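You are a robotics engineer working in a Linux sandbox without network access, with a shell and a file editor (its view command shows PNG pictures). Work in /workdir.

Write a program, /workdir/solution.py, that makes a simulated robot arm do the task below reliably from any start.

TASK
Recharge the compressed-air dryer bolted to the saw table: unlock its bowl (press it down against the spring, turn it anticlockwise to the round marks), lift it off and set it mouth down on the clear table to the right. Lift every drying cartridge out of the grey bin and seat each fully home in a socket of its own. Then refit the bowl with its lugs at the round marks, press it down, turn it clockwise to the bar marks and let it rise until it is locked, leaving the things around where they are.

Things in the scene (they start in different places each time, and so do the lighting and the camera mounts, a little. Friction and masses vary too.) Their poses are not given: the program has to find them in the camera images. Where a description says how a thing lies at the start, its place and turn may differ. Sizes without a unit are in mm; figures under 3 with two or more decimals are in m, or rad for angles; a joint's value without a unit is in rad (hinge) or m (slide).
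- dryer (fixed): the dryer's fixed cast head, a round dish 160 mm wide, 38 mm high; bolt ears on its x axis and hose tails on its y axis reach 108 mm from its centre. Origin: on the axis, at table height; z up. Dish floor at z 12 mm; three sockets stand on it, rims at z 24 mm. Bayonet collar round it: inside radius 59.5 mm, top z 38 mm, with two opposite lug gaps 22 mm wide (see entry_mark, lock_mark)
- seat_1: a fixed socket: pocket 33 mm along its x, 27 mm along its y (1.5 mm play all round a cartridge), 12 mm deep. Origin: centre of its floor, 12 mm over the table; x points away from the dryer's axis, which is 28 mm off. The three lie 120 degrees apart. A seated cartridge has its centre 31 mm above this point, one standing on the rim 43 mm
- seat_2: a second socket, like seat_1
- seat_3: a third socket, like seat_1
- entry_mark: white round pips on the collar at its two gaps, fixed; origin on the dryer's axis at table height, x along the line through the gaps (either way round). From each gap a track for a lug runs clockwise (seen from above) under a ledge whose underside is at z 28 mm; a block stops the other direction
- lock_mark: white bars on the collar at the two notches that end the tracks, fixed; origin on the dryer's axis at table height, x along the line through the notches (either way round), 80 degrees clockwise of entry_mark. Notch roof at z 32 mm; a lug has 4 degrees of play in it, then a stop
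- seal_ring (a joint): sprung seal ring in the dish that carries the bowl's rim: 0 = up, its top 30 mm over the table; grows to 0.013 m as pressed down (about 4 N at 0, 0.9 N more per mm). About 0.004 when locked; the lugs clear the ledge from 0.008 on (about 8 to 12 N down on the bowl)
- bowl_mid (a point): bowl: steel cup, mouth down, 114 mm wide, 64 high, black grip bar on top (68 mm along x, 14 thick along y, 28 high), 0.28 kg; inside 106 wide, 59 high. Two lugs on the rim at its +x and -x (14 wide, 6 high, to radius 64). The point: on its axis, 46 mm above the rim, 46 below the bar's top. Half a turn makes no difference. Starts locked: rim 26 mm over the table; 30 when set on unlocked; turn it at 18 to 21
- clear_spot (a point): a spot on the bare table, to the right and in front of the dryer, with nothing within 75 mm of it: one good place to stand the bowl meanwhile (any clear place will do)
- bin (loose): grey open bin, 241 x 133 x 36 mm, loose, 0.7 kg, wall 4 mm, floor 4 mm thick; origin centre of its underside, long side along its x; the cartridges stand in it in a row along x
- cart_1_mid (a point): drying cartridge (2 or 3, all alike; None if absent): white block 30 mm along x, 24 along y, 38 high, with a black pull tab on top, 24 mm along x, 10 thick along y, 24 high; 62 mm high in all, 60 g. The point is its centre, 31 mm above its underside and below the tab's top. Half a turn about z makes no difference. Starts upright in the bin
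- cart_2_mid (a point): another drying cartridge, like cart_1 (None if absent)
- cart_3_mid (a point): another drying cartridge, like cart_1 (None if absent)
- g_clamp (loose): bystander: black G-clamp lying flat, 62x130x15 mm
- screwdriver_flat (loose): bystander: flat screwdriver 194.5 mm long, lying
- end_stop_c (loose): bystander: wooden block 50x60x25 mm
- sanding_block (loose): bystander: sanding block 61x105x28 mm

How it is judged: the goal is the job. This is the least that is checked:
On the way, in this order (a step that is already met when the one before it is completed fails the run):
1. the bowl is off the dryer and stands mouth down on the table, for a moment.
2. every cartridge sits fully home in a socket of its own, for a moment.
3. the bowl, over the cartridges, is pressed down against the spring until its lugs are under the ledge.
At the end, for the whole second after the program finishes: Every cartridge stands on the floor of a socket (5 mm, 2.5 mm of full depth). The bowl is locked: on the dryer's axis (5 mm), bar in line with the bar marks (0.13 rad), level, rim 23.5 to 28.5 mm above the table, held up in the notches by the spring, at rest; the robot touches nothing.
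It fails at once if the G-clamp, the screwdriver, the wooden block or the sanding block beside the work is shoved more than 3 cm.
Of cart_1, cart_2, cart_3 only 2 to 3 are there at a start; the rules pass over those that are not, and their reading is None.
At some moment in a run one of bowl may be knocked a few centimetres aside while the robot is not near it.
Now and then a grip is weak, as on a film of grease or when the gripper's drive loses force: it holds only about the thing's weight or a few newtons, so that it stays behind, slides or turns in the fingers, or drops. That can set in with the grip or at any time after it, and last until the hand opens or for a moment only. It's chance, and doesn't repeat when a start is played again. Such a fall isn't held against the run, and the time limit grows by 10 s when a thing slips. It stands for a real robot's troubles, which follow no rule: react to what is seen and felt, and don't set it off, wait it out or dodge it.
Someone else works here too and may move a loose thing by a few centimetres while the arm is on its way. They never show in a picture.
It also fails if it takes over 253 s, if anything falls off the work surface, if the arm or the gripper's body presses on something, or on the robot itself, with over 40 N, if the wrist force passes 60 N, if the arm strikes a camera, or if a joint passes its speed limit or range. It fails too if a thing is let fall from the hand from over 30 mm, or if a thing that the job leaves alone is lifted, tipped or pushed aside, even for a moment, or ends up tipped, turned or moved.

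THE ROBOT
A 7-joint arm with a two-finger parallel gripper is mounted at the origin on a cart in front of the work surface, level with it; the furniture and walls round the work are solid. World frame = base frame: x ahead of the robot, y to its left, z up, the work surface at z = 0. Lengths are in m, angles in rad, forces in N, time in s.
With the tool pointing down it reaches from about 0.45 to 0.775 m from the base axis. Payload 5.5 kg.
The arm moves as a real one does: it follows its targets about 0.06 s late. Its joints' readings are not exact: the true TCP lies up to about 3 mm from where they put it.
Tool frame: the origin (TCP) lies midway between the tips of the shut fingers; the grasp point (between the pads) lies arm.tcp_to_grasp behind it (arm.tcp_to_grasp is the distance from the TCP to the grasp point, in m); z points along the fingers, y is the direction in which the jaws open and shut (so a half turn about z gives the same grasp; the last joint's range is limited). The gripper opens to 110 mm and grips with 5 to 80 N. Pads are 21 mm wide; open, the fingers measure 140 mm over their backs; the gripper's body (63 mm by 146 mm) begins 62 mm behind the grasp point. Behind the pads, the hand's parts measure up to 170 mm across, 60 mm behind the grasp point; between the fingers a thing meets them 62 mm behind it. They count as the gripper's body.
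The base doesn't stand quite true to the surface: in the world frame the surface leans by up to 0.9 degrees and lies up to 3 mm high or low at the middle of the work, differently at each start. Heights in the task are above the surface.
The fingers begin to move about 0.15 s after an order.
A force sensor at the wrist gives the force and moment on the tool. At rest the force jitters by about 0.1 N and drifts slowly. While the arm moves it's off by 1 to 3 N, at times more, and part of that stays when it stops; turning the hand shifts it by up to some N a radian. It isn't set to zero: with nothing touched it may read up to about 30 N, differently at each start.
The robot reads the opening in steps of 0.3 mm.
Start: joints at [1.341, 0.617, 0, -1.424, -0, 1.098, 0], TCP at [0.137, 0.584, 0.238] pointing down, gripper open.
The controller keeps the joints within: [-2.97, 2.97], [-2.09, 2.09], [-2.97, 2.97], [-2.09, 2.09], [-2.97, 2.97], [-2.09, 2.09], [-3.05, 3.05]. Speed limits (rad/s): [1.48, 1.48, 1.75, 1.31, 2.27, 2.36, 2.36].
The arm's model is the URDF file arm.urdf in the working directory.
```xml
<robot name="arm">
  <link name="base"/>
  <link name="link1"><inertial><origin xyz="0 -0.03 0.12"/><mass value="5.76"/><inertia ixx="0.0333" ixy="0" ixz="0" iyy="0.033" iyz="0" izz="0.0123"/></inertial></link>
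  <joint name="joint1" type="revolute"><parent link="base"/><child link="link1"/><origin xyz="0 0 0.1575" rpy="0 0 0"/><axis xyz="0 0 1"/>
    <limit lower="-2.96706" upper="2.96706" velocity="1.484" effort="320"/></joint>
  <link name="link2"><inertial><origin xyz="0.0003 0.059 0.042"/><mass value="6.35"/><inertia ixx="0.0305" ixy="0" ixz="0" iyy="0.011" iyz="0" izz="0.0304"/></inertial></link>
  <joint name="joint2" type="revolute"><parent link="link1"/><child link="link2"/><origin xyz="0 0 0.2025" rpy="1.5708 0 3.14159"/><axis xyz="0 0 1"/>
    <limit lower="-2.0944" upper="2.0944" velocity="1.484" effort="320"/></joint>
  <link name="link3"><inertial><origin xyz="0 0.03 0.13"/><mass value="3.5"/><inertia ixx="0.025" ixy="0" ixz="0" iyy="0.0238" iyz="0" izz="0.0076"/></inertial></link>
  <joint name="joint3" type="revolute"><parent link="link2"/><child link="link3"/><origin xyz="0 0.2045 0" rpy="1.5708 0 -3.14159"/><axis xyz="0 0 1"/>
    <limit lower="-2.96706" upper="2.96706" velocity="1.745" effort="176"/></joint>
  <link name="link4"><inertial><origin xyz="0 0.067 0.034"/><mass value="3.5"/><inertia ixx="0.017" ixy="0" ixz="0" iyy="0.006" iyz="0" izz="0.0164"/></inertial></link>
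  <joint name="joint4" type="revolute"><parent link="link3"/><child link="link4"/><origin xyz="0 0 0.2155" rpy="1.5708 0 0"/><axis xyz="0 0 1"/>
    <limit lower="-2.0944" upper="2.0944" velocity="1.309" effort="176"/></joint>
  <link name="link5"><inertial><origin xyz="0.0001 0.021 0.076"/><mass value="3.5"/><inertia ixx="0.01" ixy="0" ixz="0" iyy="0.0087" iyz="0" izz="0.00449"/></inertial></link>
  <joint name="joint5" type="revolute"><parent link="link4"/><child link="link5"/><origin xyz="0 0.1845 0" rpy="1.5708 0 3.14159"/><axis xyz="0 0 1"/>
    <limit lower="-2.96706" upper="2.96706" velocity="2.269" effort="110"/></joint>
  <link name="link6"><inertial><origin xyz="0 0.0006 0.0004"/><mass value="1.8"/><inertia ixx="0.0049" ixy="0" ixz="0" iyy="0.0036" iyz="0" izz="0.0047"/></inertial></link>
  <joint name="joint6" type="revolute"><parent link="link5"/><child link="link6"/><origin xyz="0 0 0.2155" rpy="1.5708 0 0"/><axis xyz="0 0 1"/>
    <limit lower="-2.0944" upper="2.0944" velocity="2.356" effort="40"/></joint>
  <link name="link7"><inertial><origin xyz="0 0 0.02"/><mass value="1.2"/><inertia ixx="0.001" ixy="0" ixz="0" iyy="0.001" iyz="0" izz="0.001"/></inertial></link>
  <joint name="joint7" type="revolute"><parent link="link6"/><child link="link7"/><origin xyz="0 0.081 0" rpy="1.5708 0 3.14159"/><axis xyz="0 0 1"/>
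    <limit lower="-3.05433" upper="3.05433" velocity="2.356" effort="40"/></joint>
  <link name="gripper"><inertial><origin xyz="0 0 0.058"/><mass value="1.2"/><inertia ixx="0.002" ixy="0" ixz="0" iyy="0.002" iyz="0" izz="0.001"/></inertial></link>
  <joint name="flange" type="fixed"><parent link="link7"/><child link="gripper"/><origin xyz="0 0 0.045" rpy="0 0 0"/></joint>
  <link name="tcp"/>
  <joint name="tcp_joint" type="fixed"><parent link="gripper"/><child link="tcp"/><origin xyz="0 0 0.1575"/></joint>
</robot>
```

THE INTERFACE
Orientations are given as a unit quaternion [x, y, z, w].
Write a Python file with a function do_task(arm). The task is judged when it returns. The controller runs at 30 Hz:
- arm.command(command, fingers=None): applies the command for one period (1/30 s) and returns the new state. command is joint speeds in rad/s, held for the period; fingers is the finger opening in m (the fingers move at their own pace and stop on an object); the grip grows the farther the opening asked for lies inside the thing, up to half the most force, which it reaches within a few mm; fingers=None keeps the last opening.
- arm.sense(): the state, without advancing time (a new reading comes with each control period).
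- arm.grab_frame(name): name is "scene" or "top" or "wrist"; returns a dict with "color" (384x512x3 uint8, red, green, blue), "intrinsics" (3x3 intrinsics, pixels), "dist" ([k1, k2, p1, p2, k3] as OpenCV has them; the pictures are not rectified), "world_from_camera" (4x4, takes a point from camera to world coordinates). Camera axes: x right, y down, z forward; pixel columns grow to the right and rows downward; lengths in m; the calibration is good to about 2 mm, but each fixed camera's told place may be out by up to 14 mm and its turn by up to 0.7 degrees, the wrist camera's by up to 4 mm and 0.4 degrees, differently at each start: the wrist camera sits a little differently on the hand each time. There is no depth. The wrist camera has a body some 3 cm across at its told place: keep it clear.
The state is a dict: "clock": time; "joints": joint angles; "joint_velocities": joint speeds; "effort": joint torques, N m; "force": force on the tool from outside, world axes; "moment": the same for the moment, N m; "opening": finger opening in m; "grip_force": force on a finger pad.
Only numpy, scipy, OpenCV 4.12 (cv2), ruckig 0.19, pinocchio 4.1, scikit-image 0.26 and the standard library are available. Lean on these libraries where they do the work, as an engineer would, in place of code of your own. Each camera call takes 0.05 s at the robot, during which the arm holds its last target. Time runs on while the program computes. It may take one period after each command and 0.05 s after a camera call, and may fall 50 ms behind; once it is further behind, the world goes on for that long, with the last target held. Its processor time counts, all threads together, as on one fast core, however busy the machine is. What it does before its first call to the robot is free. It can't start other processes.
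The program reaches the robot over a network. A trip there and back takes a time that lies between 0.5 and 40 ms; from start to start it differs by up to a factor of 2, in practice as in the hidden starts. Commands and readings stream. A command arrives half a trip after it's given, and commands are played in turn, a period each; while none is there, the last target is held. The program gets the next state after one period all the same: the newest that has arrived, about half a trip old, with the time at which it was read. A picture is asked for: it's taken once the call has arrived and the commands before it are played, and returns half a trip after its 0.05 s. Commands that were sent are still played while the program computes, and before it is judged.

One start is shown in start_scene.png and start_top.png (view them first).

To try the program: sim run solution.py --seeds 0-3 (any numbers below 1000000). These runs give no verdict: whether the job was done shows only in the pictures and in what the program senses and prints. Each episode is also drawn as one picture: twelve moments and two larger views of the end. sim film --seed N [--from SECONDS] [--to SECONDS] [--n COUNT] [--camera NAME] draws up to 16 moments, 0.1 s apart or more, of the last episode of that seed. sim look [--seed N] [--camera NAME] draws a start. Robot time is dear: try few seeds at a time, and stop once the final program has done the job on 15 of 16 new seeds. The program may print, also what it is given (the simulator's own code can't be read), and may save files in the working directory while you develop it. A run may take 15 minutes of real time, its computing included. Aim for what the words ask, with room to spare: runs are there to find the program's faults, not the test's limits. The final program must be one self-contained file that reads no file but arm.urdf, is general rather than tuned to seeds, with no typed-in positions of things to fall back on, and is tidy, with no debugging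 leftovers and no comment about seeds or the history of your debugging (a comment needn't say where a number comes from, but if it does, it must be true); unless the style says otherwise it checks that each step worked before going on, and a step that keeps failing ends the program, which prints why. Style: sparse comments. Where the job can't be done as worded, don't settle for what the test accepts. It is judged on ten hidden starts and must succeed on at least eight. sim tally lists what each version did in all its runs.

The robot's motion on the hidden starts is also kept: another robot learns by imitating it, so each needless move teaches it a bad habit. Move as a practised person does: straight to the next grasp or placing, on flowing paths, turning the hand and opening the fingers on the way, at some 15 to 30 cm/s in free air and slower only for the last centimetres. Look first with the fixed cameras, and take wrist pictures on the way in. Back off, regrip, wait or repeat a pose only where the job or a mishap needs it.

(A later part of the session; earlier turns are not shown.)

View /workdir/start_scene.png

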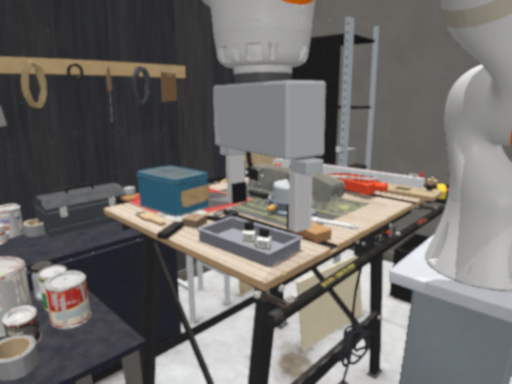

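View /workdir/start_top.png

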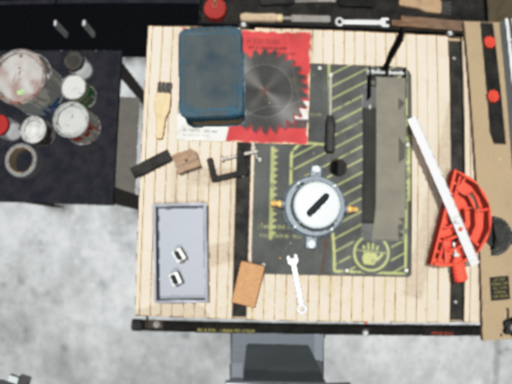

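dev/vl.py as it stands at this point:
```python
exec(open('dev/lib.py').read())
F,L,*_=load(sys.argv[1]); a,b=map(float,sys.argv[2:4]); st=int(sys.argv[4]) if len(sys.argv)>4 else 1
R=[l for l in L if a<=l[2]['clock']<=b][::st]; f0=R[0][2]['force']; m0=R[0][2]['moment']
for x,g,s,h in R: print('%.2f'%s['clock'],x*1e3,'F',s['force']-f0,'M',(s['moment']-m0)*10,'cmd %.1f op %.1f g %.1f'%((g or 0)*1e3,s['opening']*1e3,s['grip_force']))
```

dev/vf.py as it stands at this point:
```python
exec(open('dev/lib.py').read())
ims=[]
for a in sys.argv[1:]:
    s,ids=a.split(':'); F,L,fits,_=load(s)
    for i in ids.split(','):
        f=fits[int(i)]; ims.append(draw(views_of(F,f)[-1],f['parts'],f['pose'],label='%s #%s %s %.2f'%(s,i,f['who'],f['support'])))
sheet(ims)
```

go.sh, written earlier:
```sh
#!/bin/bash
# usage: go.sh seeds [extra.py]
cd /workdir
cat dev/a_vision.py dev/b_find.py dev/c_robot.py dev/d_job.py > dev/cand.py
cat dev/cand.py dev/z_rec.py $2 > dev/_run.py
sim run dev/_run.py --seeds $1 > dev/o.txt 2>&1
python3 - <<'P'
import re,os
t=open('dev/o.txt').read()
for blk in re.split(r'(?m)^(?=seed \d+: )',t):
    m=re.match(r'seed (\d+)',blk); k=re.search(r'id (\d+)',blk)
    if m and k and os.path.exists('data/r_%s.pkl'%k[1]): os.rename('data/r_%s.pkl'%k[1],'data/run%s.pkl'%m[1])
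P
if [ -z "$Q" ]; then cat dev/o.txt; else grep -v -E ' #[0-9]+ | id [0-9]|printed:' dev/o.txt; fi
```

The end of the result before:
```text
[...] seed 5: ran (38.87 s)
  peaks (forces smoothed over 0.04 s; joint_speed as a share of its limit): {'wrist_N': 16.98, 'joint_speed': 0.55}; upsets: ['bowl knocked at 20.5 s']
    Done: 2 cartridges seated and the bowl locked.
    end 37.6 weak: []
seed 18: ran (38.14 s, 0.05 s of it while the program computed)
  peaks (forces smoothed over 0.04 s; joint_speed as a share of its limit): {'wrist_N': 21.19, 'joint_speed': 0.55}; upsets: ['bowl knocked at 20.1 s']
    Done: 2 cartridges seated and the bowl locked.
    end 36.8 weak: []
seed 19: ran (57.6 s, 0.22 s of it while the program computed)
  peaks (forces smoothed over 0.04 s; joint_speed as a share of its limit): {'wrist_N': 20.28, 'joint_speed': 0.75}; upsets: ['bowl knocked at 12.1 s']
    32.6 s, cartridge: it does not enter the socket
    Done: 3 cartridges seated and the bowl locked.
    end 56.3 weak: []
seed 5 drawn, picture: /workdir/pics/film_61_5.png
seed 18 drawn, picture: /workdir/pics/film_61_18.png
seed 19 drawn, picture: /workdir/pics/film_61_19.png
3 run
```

```bash
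cd /workdir; sed -n '/^seed 19/,$p' dev/o.txt | grep -v -E 'fit_stray|find_bin' | cut -c1-170; python3 dev/vl.py 19 31 32.8 2 | cut -c1-130
```

```text
seed 19: ran (57.6 s, 0.22 s of it while the program computed)
  peaks (forces smoothed over 0.04 s; joint_speed as a share of its limit): {'wrist_N': 20.28, 'joint_speed': 0.75}; upsets: ['bowl knocked at 12.1 s']
  printed:
    id 1799220777788191041
      0.2 +0.00 #0 calibrate f[1] s=0.98 d [ 0.7 -0.2 -0.6 -3.5  0.4 -2.7] -> [ 0.7  1.8 -0.6 -3.5  0.4 -2.7]
      3.0 +0.03 #1 locate f[2] s=0.87 d [-0.4 -0.8 -2.   0.1 -9.4 -0.3] -> [ 567.8   42.1   24.  1994.7    4.2   -8.5]
      3.0 +0.03 #2 measure_dryer f[2] s=0.80 d [ 0.5  0.3  0.7 -4.3 -1.4 -7.6] -> [ 568.6   42.3   -1.4 -453.1   -0.4  -14.7]
      8.8 +0.03 #3 measure_hold f[3] s=0.91 d [-0.6 -0.1  0.3  0.3  0.   2.1] -> [ 417.5 -227.6   92.3  244.6   -1.2  -12.7]
     13.7 +0.03 #4 locate f[5] s=0.88 d [ 0.  -0.1  0.2  1.7 -1.3  1.8] -> [  577.7   315.8     2.9 -2804.7     1.4   -16. ]
     16.4 +0.03 #5 measure_hold f[6] s=0.89 d [-1.  -0.1  1.5 -0.7 -0.1 -4.3] -> [589.5  61.3  94.  588.2   1.6 -18.7]
     16.4 +0.03 #6 measure_dryer f[6] s=0.89 d [-0.8  0.3  0.   5.4  1.   1.8] -> [ 568.    42.9   -1.4 -447.7    1.2  -13.6]
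     19.2 +0.00 #7 seat_cartridge f[7] s=0.86 d [ 0.2  0.  -0.2  2.9  2.2 -2.1] -> [591.1  58.8  10.8 602.5   4.3 -14.1]
     21.1 +0.00 #8 locate f[9] s=0.95 d [-0.   0.5  0.8 48.8 -2.9 -0. ] -> [ 515.5  314.6    2.6 2451.     1.8  -16.6]
     23.8 +0.00 #9 measure_hold f[10] s=0.87 d [-0.1 -0.1  1.4 -0.6 -0.5  2.7] -> [ 541.2   57.3   93.2 -451.7    1.7  -11.3]
     23.8 +0.03 #10 measure_dryer f[10] s=0.82 d [-0.2 -0.4 -0.   1.5 -0.1 -0. ] -> [ 567.6   42.7   -1.4 -446.2    1.1  -13.5]
     26.6 +0.00 #11 seat_cartridge f[11] s=0.83 d [ 0.1 -0.   0.1  0.8  2.4  1.5] -> [ 542.3   54.7   10.4 -445.3    4.   -13.2]
     28.4 +0.03 #12 locate f[13] s=0.86 d [ 0.1 -0.6  0.6 43.6 -3.2  1.6] -> [ 451.3  320.3    1.4 2994.     2.5  -16.9]
     31.4 +0.00 #13 measure_hold f[14] s=0.83 d [-0.4 -0.   0.7 -0.6 -0.3 -2.4] -> [  567.5    17.5    92.9 -1481.6    -1.5   -14. ]
     31.4 +0.03 #14 measure_dryer f[14] s=0.97 d [ 0.7 -0.2 -0.  -3.9  0.1 -0.4] -> [ 568.1   42.2   -1.4 -450.1    1.   -14. ]
    32.6 s, cartridge: it does not enter the socket
     39.8 +0.03 #24 locate f[15] s=0.96 d [-0.2  0.3  1.3 36.6 -2.   1.2] -> [ 515.6  309.4    3.6 3099.9    1.4  -16.1]
     42.7 +0.00 #25 measure_hold f[16] s=0.91 d [-0.6 -0.   0.   0.   0.9 -3.5] -> [  568.5    17.     92.1 -1484.7    -2.6   -15.6]
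     42.8 +0.00 #26 measure_dryer f[16] s=0.97 d [-0.2  0.  -0.   4.5  0.3 -0.2] -> [ 568.    42.3   -1.4 -451.6    1.2  -14.3]
     45.6 +0.00 #27 seat_cartridge f[17] s=0.90 d [ 0.2  0.   0.  -3.7 -1.   2.3] -> [  569.9    14.2    10.6 -1502.5     3.4   -13.1]
     47.8 +0.03 #28 locate f[19] s=0.80 d [-1.7 -0.4 -1.1 13.2 -3.8  1.3] -> [  461.4  -199.5    -3.9 -2892.9     3.6   -15.1]
     51.0 +0.03 #29 measure_hold f[20] s=0.96 d [-0.1  0.  -0.2 -0.7  1.  -3.4] -> [565.2  39.8  93.7 246.6   3.3 -17.7]
     56.2 +0.03 #30 locate f[21] s=0.93 d [-1.  -0.5  0.6 66.6 -1.8 -1.7] -> [ 568.4   42.2   25.2 1994.3    3.5  -15.4]
    Done: 3 cartridges seated and the bowl locked.
    end 56.3 weak: []
seed 5 drawn, picture: /workdir/pics/film_61_5.png
seed 18 drawn, picture: /workdir/pics/film_61_18.png
seed 19 drawn, picture: /workdir/pics/film_61_19.png
3 run
31.01 [  551.2    57.6   139.4 -1303.7     1.3   -14. ] F [0. 0. 0.] M [0. 0. 0.] cmd 2.0 op 10.0 g 40.0
31.07 [  557.2    42.1   139.5 -1372.1     1.3   -13.8] F [ 0.7  1.2 -1.9] M [-0.4  0.   0.2] cmd 2.0 op 10.0 g 40.0
31.14 [  562.     29.8   139.3 -1426.2     1.2   -13.7] F [ 1.2 -0.   0.1] M [-1.  -0.   0.3] cmd 2.0 op 10.0 g 40.0
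31.21 [  565.3    21.3   137.8 -1463.8     1.2   -13.6] F [ 0.6 -0.2  1.8] M [-1.2  0.   0.4] cmd 2.0 op 10.0 g 40.0
31.27 [  567.2    16.5   134.1 -1485.1     1.1   -13.6] F [ 0.1 -0.3  1.5] M [-1.   0.   0.4] cmd 2.0 op 10.0 g 40.0
31.41 [  567.9    14.8   129.  -1492.6     1.1   -13.5] F [ 0.   0.4 -0.9] M [-0.2  0.9  0.6] cmd 2.0 op 10.0 g 40.0
31.48 [  568.1    14.6   123.4 -1493.4     1.2   -13.5] F [0.5 0.8 1.4] M [0.1 0.4 0.5] cmd 2.0 op 10.0 g 40.0
31.54 [  568.2    14.6   116.1 -1493.6     1.3   -13.6] F [0.9 1.4 1. ] M [0.1 0.6 0.6] cmd 2.0 op 10.0 g 40.0
31.61 [  568.4    14.4   106.1 -1494.      1.6   -13.6] F [0.5 1.2 1.2] M [0.1 0.6 0.6] cmd 2.0 op 10.0 g 40.0
31.68 [  568.6    14.3    95.  -1494.6     2.    -13.7] F [1.1 1.6 0.9] M [0.2 0.5 0.6] cmd 2.0 op 10.0 g 40.0
31.74 [  568.8    14.1    85.5 -1495.2     2.4   -13.8] F [0.1 0.6 0.3] M [0.1 0.6 0.7] cmd 2.0 op 10.0 g 40.0
31.81 [  569.     14.     78.1 -1495.8     2.9   -13.9] F [ 0.4  0.6 -1. ] M [0.1 0.7 0.6] cmd 2.0 op 10.0 g 40.0
31.88 [  569.2    13.8    72.5 -1496.3     3.2   -14. ] F [ 0.3  1.6 -0.7] M [0.1 0.6 0.6] cmd 2.0 op 10.0 g 40.0
31.94 [  569.2    13.8    69.6 -1496.6     3.4   -14.1] F [ 0.8  1.  -0.8] M [0.  0.7 0.7] cmd 2.0 op 10.0 g 40.0
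32.01 [  569.2    13.7    68.8 -1496.7     3.5   -14.1] F [ 0.5  1.7 -0.9] M [0.1 0.7 0.6] cmd 2.0 op 10.0 g 40.0
32.08 [  569.2    13.7    68.5 -1496.7     3.5   -14.1] F [0.6 1.5 0.1] M [0.1 0.7 0.6] cmd 2.0 op 10.0 g 40.0
32.14 [  569.3    13.7    67.9 -1496.7     3.5   -14.1] F [0.8 1.5 0.2] M [0.1 0.6 0.7] cmd 2.0 op 10.0 g 40.0
32.21 [  569.3    13.7    67.1 -1496.7     3.5   -14.1] F [0.6 1.3 0.4] M [0.1 0.7 0.7] cmd 2.0 op 10.0 g 40.0
32.27 [  569.3    13.7    66.2 -1496.7     3.5   -14.1] F [0.5 1.2 0.6] M [0.1 0.6 0.7] cmd 2.0 op 10.0 g 40.0
32.34 [  569.3    13.7    65.4 -1496.7     3.5   -14.1] F [0.4 1.2 0.6] M [0.1 0.6 0.7] cmd 2.0 op 10.0 g 40.0
32.41 [  569.3    13.7    64.5 -1496.7     3.5   -14.1] F [0.3 0.9 0.3] M [0.1 0.7 0.6] cmd 2.0 op 10.0 g 40.0
32.48 [  569.3    13.7    63.6 -1496.7     3.5   -14.1] F [0.2 0.9 0.7] M [0.1 0.6 0.6] cmd 2.0 op 10.0 g 40.0
32.54 [  569.3    13.8    62.8 -1496.7     3.5   -14.1] F [0.  1.  0.3] M [0.1 0.6 0.6] cmd 2.0 op 10.0 g 40.0
32.61 [  569.3    13.8    61.9 -1496.7     3.5   -14.1] F [-0.7  1.2  4.5] M [0.9 1.5 0.6] cmd 2.0 op 10.0 g 40.0
32.67 [  569.3    13.8    62.7 -1496.6     3.5   -14. ] F [-0.9  3.4 -1.7] M [5.5 1.9 0.7] cmd 2.0 op 10.0 g 40.0
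32.74 [  569.3    13.8    62.7 -1496.6     3.5   -14. ] F [-0.3  2.7  0.1] M [4.1 1.1 0.6] cmd 2.0 op 10.0 g 40.0
```

```bash
cd /workdir; cp data/run19.pkl data/drop/19a.pkl; python3 dev/vf.py 19:12,13,24,25,5,9,7,27; python3 dev/vl.py 19 28.4 29.6 2 | cut -c1-130;  python3 dev/vl.py 19 43.3 45.4 2 | cut -c1-130
```

View /workdir/pics/m.png

```text
28.44 [ 450.   315.   107.1 -174.8   -0.4  -14.7] F [0. 0. 0.] M [0. 0. 0.] cmd 36.0 op 36.1 g 0.0
28.51 [ 449.9  315.5  101.5 -174.2   -0.4  -14.7] F [ 0.8 -0.5  2.1] M [-0.1 -0.6  0. ] cmd 36.0 op 36.1 g 0.0
28.57 [ 450.   315.7   94.3 -172.7   -0.2  -14.9] F [ 1.3 -0.8  1.4] M [-0.3 -0.4  0.1] cmd 36.0 op 36.1 g 0.0
28.64 [ 450.1  316.4   84.3 -169.     0.2  -15.2] F [ 1.6 -1.3  1.4] M [-0.5 -0.5  0. ] cmd 36.0 op 36.1 g 0.0
28.71 [ 450.3  317.2   72.7 -164.1    0.7  -15.5] F [ 1.  -1.8  2. ] M [-0.4 -0.6 -0. ] cmd 36.0 op 36.1 g 0.0
28.77 [ 450.4  318.2   61.8 -159.     1.2  -16. ] F [ 1.5 -2.1  0.4] M [-0.3 -0.6 -0. ] cmd 36.0 op 36.1 g 0.0
28.84 [ 450.5  319.    53.1 -153.9    1.8  -16.4] F [ 0.6 -1.   0.3] M [-0.3 -0.5  0.1] cmd 36.0 op 36.1 g 0.0
28.91 [ 450.5  319.8   47.4 -149.9    2.2  -16.7] F [ 0.6  0.  -0.2] M [-0.4 -0.5  0. ] cmd 36.0 op 36.1 g 0.0
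28.98 [ 450.5  320.1   44.9 -148.     2.4  -16.8] F [ 1.5 -1.3 -1. ] M [-0.3 -0.5  0. ] cmd 36.0 op 36.1 g 0.0
29.04 [ 450.5  320.2   44.4 -147.6    2.5  -16.9] F [ 0.3 -1.4 -0.7] M [-0.2 -0.4 -0. ] cmd 2.0 op 36.1 g 0.0
29.11 [ 450.5  320.2   44.4 -147.6    2.5  -16.9] F [ 1.2 -1.   0.3] M [-0.3 -0.5 -0. ] cmd 2.0 op 36.1 g 0.0
29.18 [ 450.5  320.2   44.4 -147.6    2.5  -16.9] F [ 0.9 -1.   0.7] M [-0.3 -0.5 -0. ] cmd 2.0 op 31.1 g 0.0
29.24 [ 450.5  320.2   44.4 -147.6    2.5  -16.9] F [ 1.  -1.3  1. ] M [-1.2 -0.5  0. ] cmd 2.0 op 12.1 g 0.3
29.31 [ 450.5  320.2   44.4 -147.6    2.5  -16.9] F [ 1.  -0.8 -0.1] M [-0.3 -0.5 -0. ] cmd 2.0 op 10.0 g 40.0
29.38 [ 450.5  320.2   44.5 -147.6    2.5  -16.9] F [ 0.9 -1.   0.2] M [-0.3 -0.5 -0. ] cmd 2.0 op 10.0 g 40.0
29.44 [ 450.5  320.2   45.5 -147.6    2.5  -16.9] F [ 0.9 -0.9 -0.3] M [-0.4 -0.5  0.1] cmd 2.0 op 10.0 g 40.0
29.51 [ 450.5  320.2   49.3 -147.6    2.5  -16.9] F [ 1.1 -0.7 -1.8] M [-0.3 -0.4  0.1] cmd 2.0 op 10.0 g 40.0
29.57 [ 450.4  320.1   57.  -147.6    2.5  -16.9] F [ 0.6 -1.  -1.7] M [-0.4 -0.5  0.1] cmd 2.0 op 10.0 g 40.0
43.30 [  569.1    13.6    70.1 -1498.8     4.6   -13.1] F [0. 0. 0.] M [0. 0. 0.] cmd 2.0 op 10.0 g 40.0
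43.37 [  569.1    13.6    69.4 -1498.8     4.6   -13.1] F [-0.2  0.4  0.3] M [-0.1  0.  -0.1] cmd 2.0 op 10.0 g 40.0
43.43 [  569.1    13.6    69.  -1498.8     4.6   -13.1] F [0.  0.7 1. ] M [ 0. -0. -0.] cmd 2.0 op 10.0 g 40.0
43.50 [  569.1    13.6    68.2 -1498.8     4.6   -13.1] F [-0.1  0.3  1.3] M [ 0.  -0.  -0.1] cmd 2.0 op 10.0 g 40.0
43.57 [  569.1    13.6    67.3 -1498.8     4.6   -13.1] F [0.  0.3 1.4] M [-0.   0.  -0.1] cmd 2.0 op 10.0 g 40.0
43.63 [  569.1    13.6    66.5 -1498.8     4.6   -13.1] F [-0.3  0.5  1.2] M [ 0.  -0.1 -0.1] cmd 2.0 op 10.0 g 40.0
43.70 [  569.1    13.6    65.6 -1498.8     4.6   -13.1] F [-0.2  0.1  1.1] M [ 0.1  0.1 -0. ] cmd 2.0 op 10.0 g 40.0
43.77 [  569.1    13.6    64.7 -1498.8     4.6   -13.1] F [0.3 0.3 0.8] M [ 0.1 -0.1 -0. ] cmd 2.0 op 10.0 g 40.0
43.83 [  569.1    13.6    63.9 -1498.8     4.6   -13.1] F [0.4 0.1 1.1] M [ 0.  -0.1 -0.1] cmd 2.0 op 10.0 g 40.0
43.90 [  569.2    13.6    63.  -1498.8     4.6   -13.1] F [-0.2  0.4  1.2] M [ 0.1 -0.  -0. ] cmd 2.0 op 10.0 g 40.0
43.97 [  569.2    13.6    62.1 -1498.8     4.6   -13.1] F [-0.1  0.   0.9] M [ 0.  -0.  -0.1] cmd 2.0 op 10.0 g 40.0
44.03 [  569.2    13.6    61.3 -1498.8     4.6   -13.1] F [0.2 0.1 1. ] M [ 0.   0.  -0.1] cmd 2.0 op 10.0 g 40.0
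44.10 [  569.2    13.6    60.4 -1498.8     4.6   -13.1] F [-0.   0.1  1.2] M [-0.  -0.1 -0.1] cmd 2.0 op 10.0 g 40.0
44.17 [  569.2    13.6    59.5 -1498.8     4.6   -13.1] F [0.1 0.3 1.4] M [-0.   0.  -0.1] cmd 2.0 op 10.0 g 40.0
44.23 [  569.2    13.6    58.7 -1498.8     4.6   -13.1] F [0.4 0.6 1.4] M [ 0.1 -0.1 -0.1] cmd 2.0 op 10.0 g 40.0
44.30 [  569.2    13.6    57.9 -1498.8     4.6   -13.1] F [0.3 0.7 1.3] M [-0.  0. -0.] cmd 2.0 op 10.0 g 40.0
44.37 [  569.2    13.6    57.3 -1498.8     4.6   -13.1] F [0.3 0.2 1. ] M [ 0. -0. -0.] cmd 2.0 op 10.0 g 40.0
44.43 [  569.2    13.6    57.  -1498.8     4.6   -13.1] F [-0.2  0.2  1.3] M [ 0.1 -0.  -0.1] cmd 2.0 op 10.0 g 40.0
44.50 [  569.2    13.6    56.9 -1498.8     4.6   -13.1] F [0.2 0.3 1.2] M [ 0.1 -0.  -0.1] cmd 2.0 op 10.0 g 40.0
44.57 [  569.2    13.6    56.5 -1498.8     4.6   -13.1] F [0.1 0.2 1.2] M [ 0. -0. -0.] cmd 2.0 op 10.0 g 40.0
44.63 [  569.3    13.6    56.1 -1498.8     4.6   -13.1] F [-0.1  0.2  1.5] M [-0.  0. -0.] cmd 2.0 op 10.0 g 40.0
44.70 [  569.3    13.6    55.6 -1498.8     4.6   -13.1] F [0.3 0.3 1.4] M [ 0.1 -0.  -0. ] cmd 2.0 op 10.0 g 40.0
44.77 [  569.3    13.6    55.1 -1498.8     4.6   -13.1] F [0.2 0.3 1.3] M [-0. -0. -0.] cmd 2.0 op 10.0 g 40.0
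44.83 [  569.3    13.6    54.7 -1498.8     4.6   -13.1] F [0.4 0.2 1.7] M [ 0.  -0.  -0.1] cmd 2.0 op 10.0 g 40.0
44.90 [  569.3    13.6    54.2 -1498.8     4.6   -13.1] F [0.6 0.2 1.4] M [0. 0. 0.] cmd 2.0 op 10.0 g 40.0
44.97 [  569.3    13.6    53.7 -1498.8     4.6   -13.1] F [0.4 0.3 1.6] M [ 0.1  0.  -0.1] cmd 2.0 op 10.0 g 40.0
45.03 [  569.3    13.6    53.3 -1498.8     4.6   -13.1] F [-0.   0.2  1.6] M [-0.  -0.  -0.1] cmd 2.0 op 10.0 g 40.0
45.10 [  569.3    13.6    52.8 -1498.8     4.6   -13.1] F [ 0.2 -0.1  1.5] M [0. 0. 0.] cmd 2.0 op 10.0 g 40.0
45.17 [  569.3    13.6    52.3 -1498.8     4.6   -13.1] F [-0.1  0.2  1.1] M [ 0.1 -0.1 -0.1] cmd 2.0 op 10.0 g 40.0
45.23 [  569.3    13.6    52.7 -1498.8     4.7   -13.1] F [-4.9  0.1 25.2] M [-0.  10.1  0. ] cmd 2.0 op 10.0 g 40.0
45.30 [  569.3    13.6    52.7 -1498.8     4.7   -13.1] F [0.2 0.1 1.6] M [-0.1 -0.3 -0.1] cmd 24.0 op 10.0 g 40.0
45.37 [  569.3    13.6    52.7 -1498.8     4.7   -13.1] F [0.1 0.9 3.9] M [ 0.1 -0.5 -0. ] cmd 24.0 op 10.0 g 40.0
```

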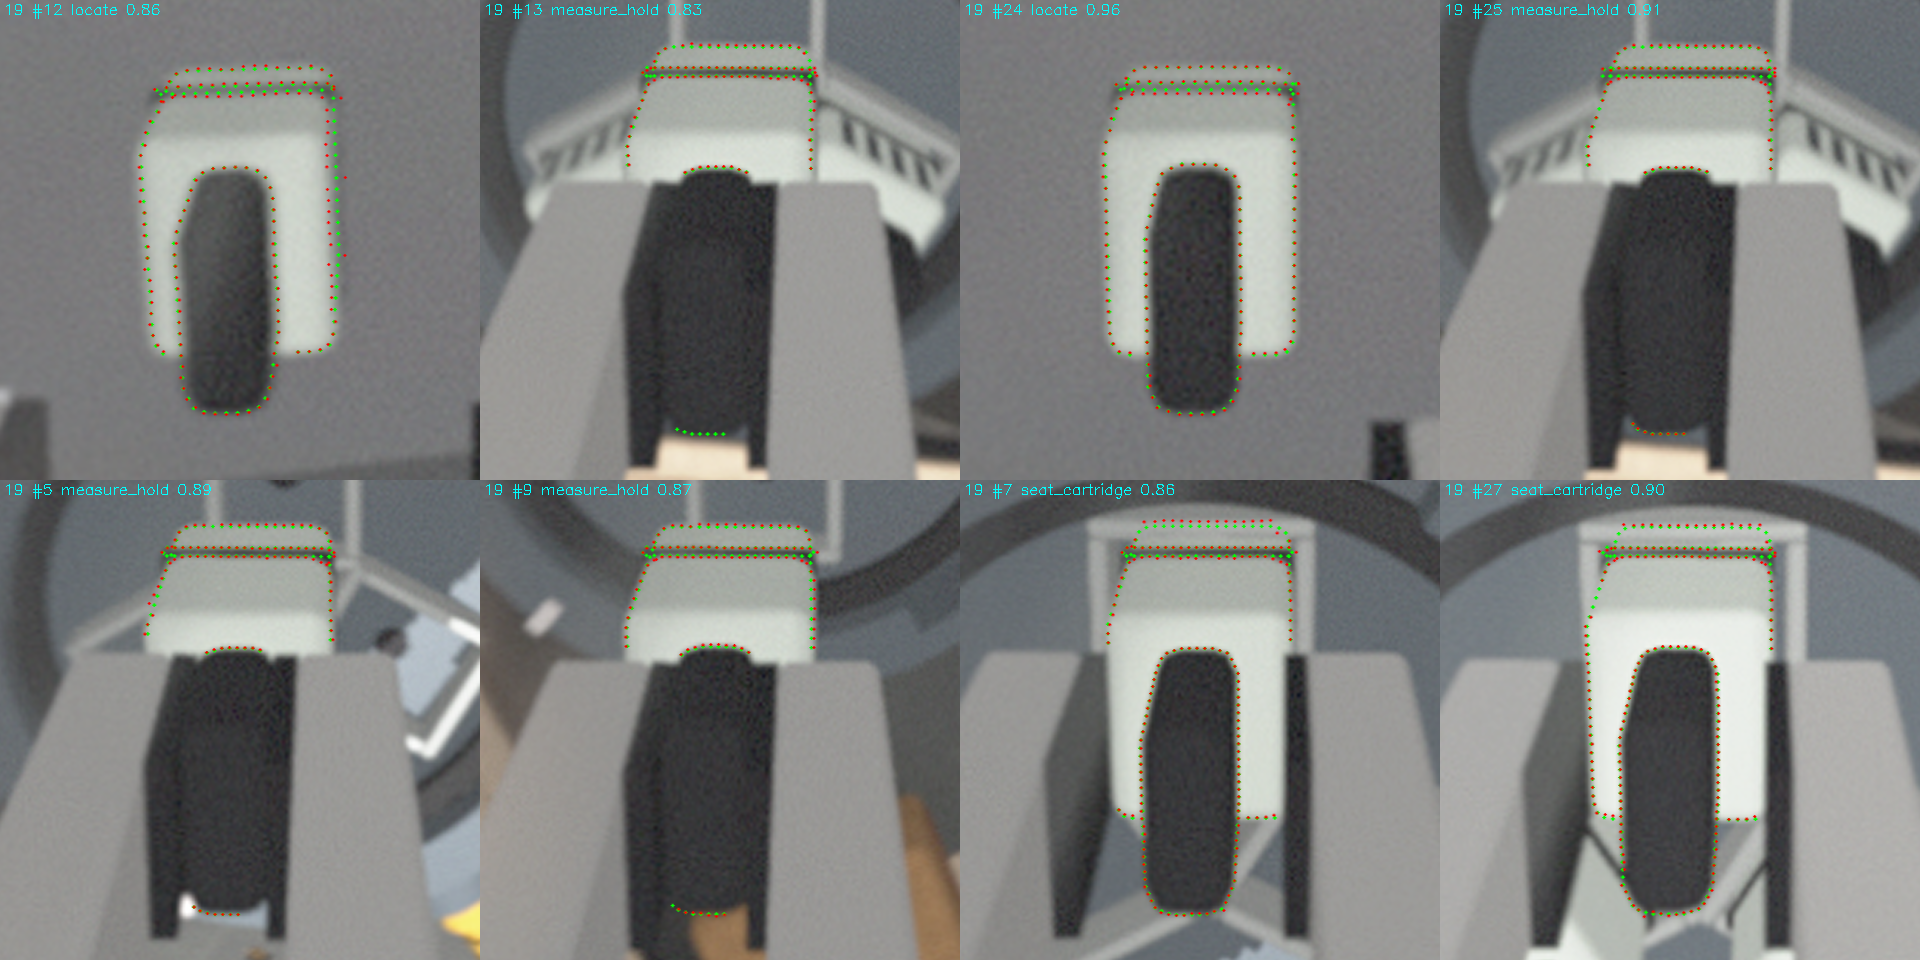

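```bash
cd /workdir; cat > dev/x_probe.py <<'E'
_touch=Robot.touch; _pt=Job.press_and_turn
def probe(r,label,reach):
    r.finish(); r.jolt_limit=np.inf; r.run_on(8); c=r.goal; out=[]
    for ax in (0,1):
        lim=[]
        for s in (1,-1):
            r.run_on(5); f0=np.mean([ (r.tick(),r.state['force'])[1] for _ in range(5)],axis=0); d=np.zeros(3); d[ax]=s*reach
            r.move(c@pose(*d),speed=.002,lead=NOW,jolt=np.inf); hit=None
            while r.strokes:
                r.tick()
                if -(r.state['force']-f0)@c[:3,ax]*s>1.5: hit=(inv(c)@pose(*r.target()))[ax,3]; r.origin,r.strokes=r.target(),[]; break
            lim.append(np.nan if hit is None else hit*1e3); r.move(c,speed=.01,jolt=np.inf)
        out.append('%s %+.2f %+.2f mid %+.2f'%('xy'[ax],*lim,np.mean(lim)))
    r.run_on(6); print('PROBE',label,'yaw %.2f'%yaw_of(c),' | '.join(out),'held',numbers(REC.job.held)*1e3)
def touch(r,T,speed,lead=0.,jolt=4.):
    if speed==.013:
        if _touch(r,T@pose(z=.002),speed,0,jolt): print('PROBE blocked'); return True
        j=REC.job; probe(r,'cart hand-x.out %+.0f'%np.sign(r.goal[:2,0]@(r.goal-j.dryer)[:2,3]),.004)
    return _touch(r,T,speed,lead,jolt)
Robot.touch=touch
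def pt(j,turn):
    if turn==LOCK: j.move_bowl(.032,ENTRY,speed=.012); probe(j.robot,'bowl',.005)
    _pt(j,turn)
Job.press_and_turn=pt
E
Q=1 dev/go.sh 19-21 dev/x_probe.py
```

```text
seed 19: ran (67.58 s)
  peaks (forces smoothed over 0.04 s; joint_speed as a share of its limit): {'wrist_N': 31.13, 'joint_speed': 0.75}; upsets: ['bowl knocked at 12.1 s']
    PROBE cart hand-x.out +1 yaw 0.60 x +1.00 -2.67 mid -0.83 | y +2.80 -0.87 mid +0.97 held [ -1.   -0.1 -41.3  -0.1  -0.3  -4.3]
    PROBE blocked
    PROBE cart hand-x.out +1 yaw -1.50 x +0.27 -0.33 mid -0.03 | y +1.47 -2.20 mid -0.37 held [ -0.4  -0.  -42.3  -0.8  -0.3  -3.2]
    PROBE bowl yaw 0.25 x +1.07 -0.67 mid +0.20 | y +2.60 -0.60 mid +1.00 held [  0.    0.1 -65.9  -0.5   1.8  -5.5]
    Done: 3 cartridges seated and the bowl locked.
    end 66.3 weak: ['32.4-32.4 med 20']
seed 20: ran (4.83 s, 0.05 s of it while the program computed)
  peaks (forces smoothed over 0.04 s; joint_speed as a share of its limit): {'wrist_N': 3.44, 'joint_speed': 0.44}
    Stopped: the marks on the dryer are not to be seen.
    end 3.5 weak: []
seed 21: ran (78.69 s)
  peaks (forces smoothed over 0.04 s; joint_speed as a share of its limit): {'wrist_N': 21.69, 'joint_speed': 0.79}; upsets: ['bowl knocked at 32.6 s']
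    PROBE cart hand-x.out -1 yaw 0.07 x +1.20 -2.60 mid -0.70 | y +2.07 -1.60 mid +0.23 held [ -0.4  -0.1 -42.5   0.1   0.1   1.6]
    PROBE cart hand-x.out +1 yaw 1.12 x +1.53 -2.20 mid -0.33 | y +2.33 -1.33 mid +0.50 held [  0.1  -0.1 -41.5  -0.8  -0.8  -6. ]
    PROBE cart hand-x.out +1 yaw -0.97 x +0.67 -3.00 mid -1.17 | y +1.67 -2.07 mid -0.20 held [ -0.6  -0.1 -43.7  -0.2  -0.8  -5.4]
    PROBE bowl yaw 0.77 x +2.33 -0.93 mid +0.70 | y +1.73 -1.13 mid +0.30 held [ -0.4  -0.  -66.3  -0.6  -0.1   1.7]
    Done: 3 cartridges seated and the bowl locked.
    end 77.4 weak: ['36.7-36.7 med 5']
seed 19 drawn, picture: /workdir/pics/film_64_19.png
seed 20 drawn, picture: /workdir/pics/film_64_20.png
seed 21 drawn, picture: /workdir/pics/film_64_21.png
3 run
```

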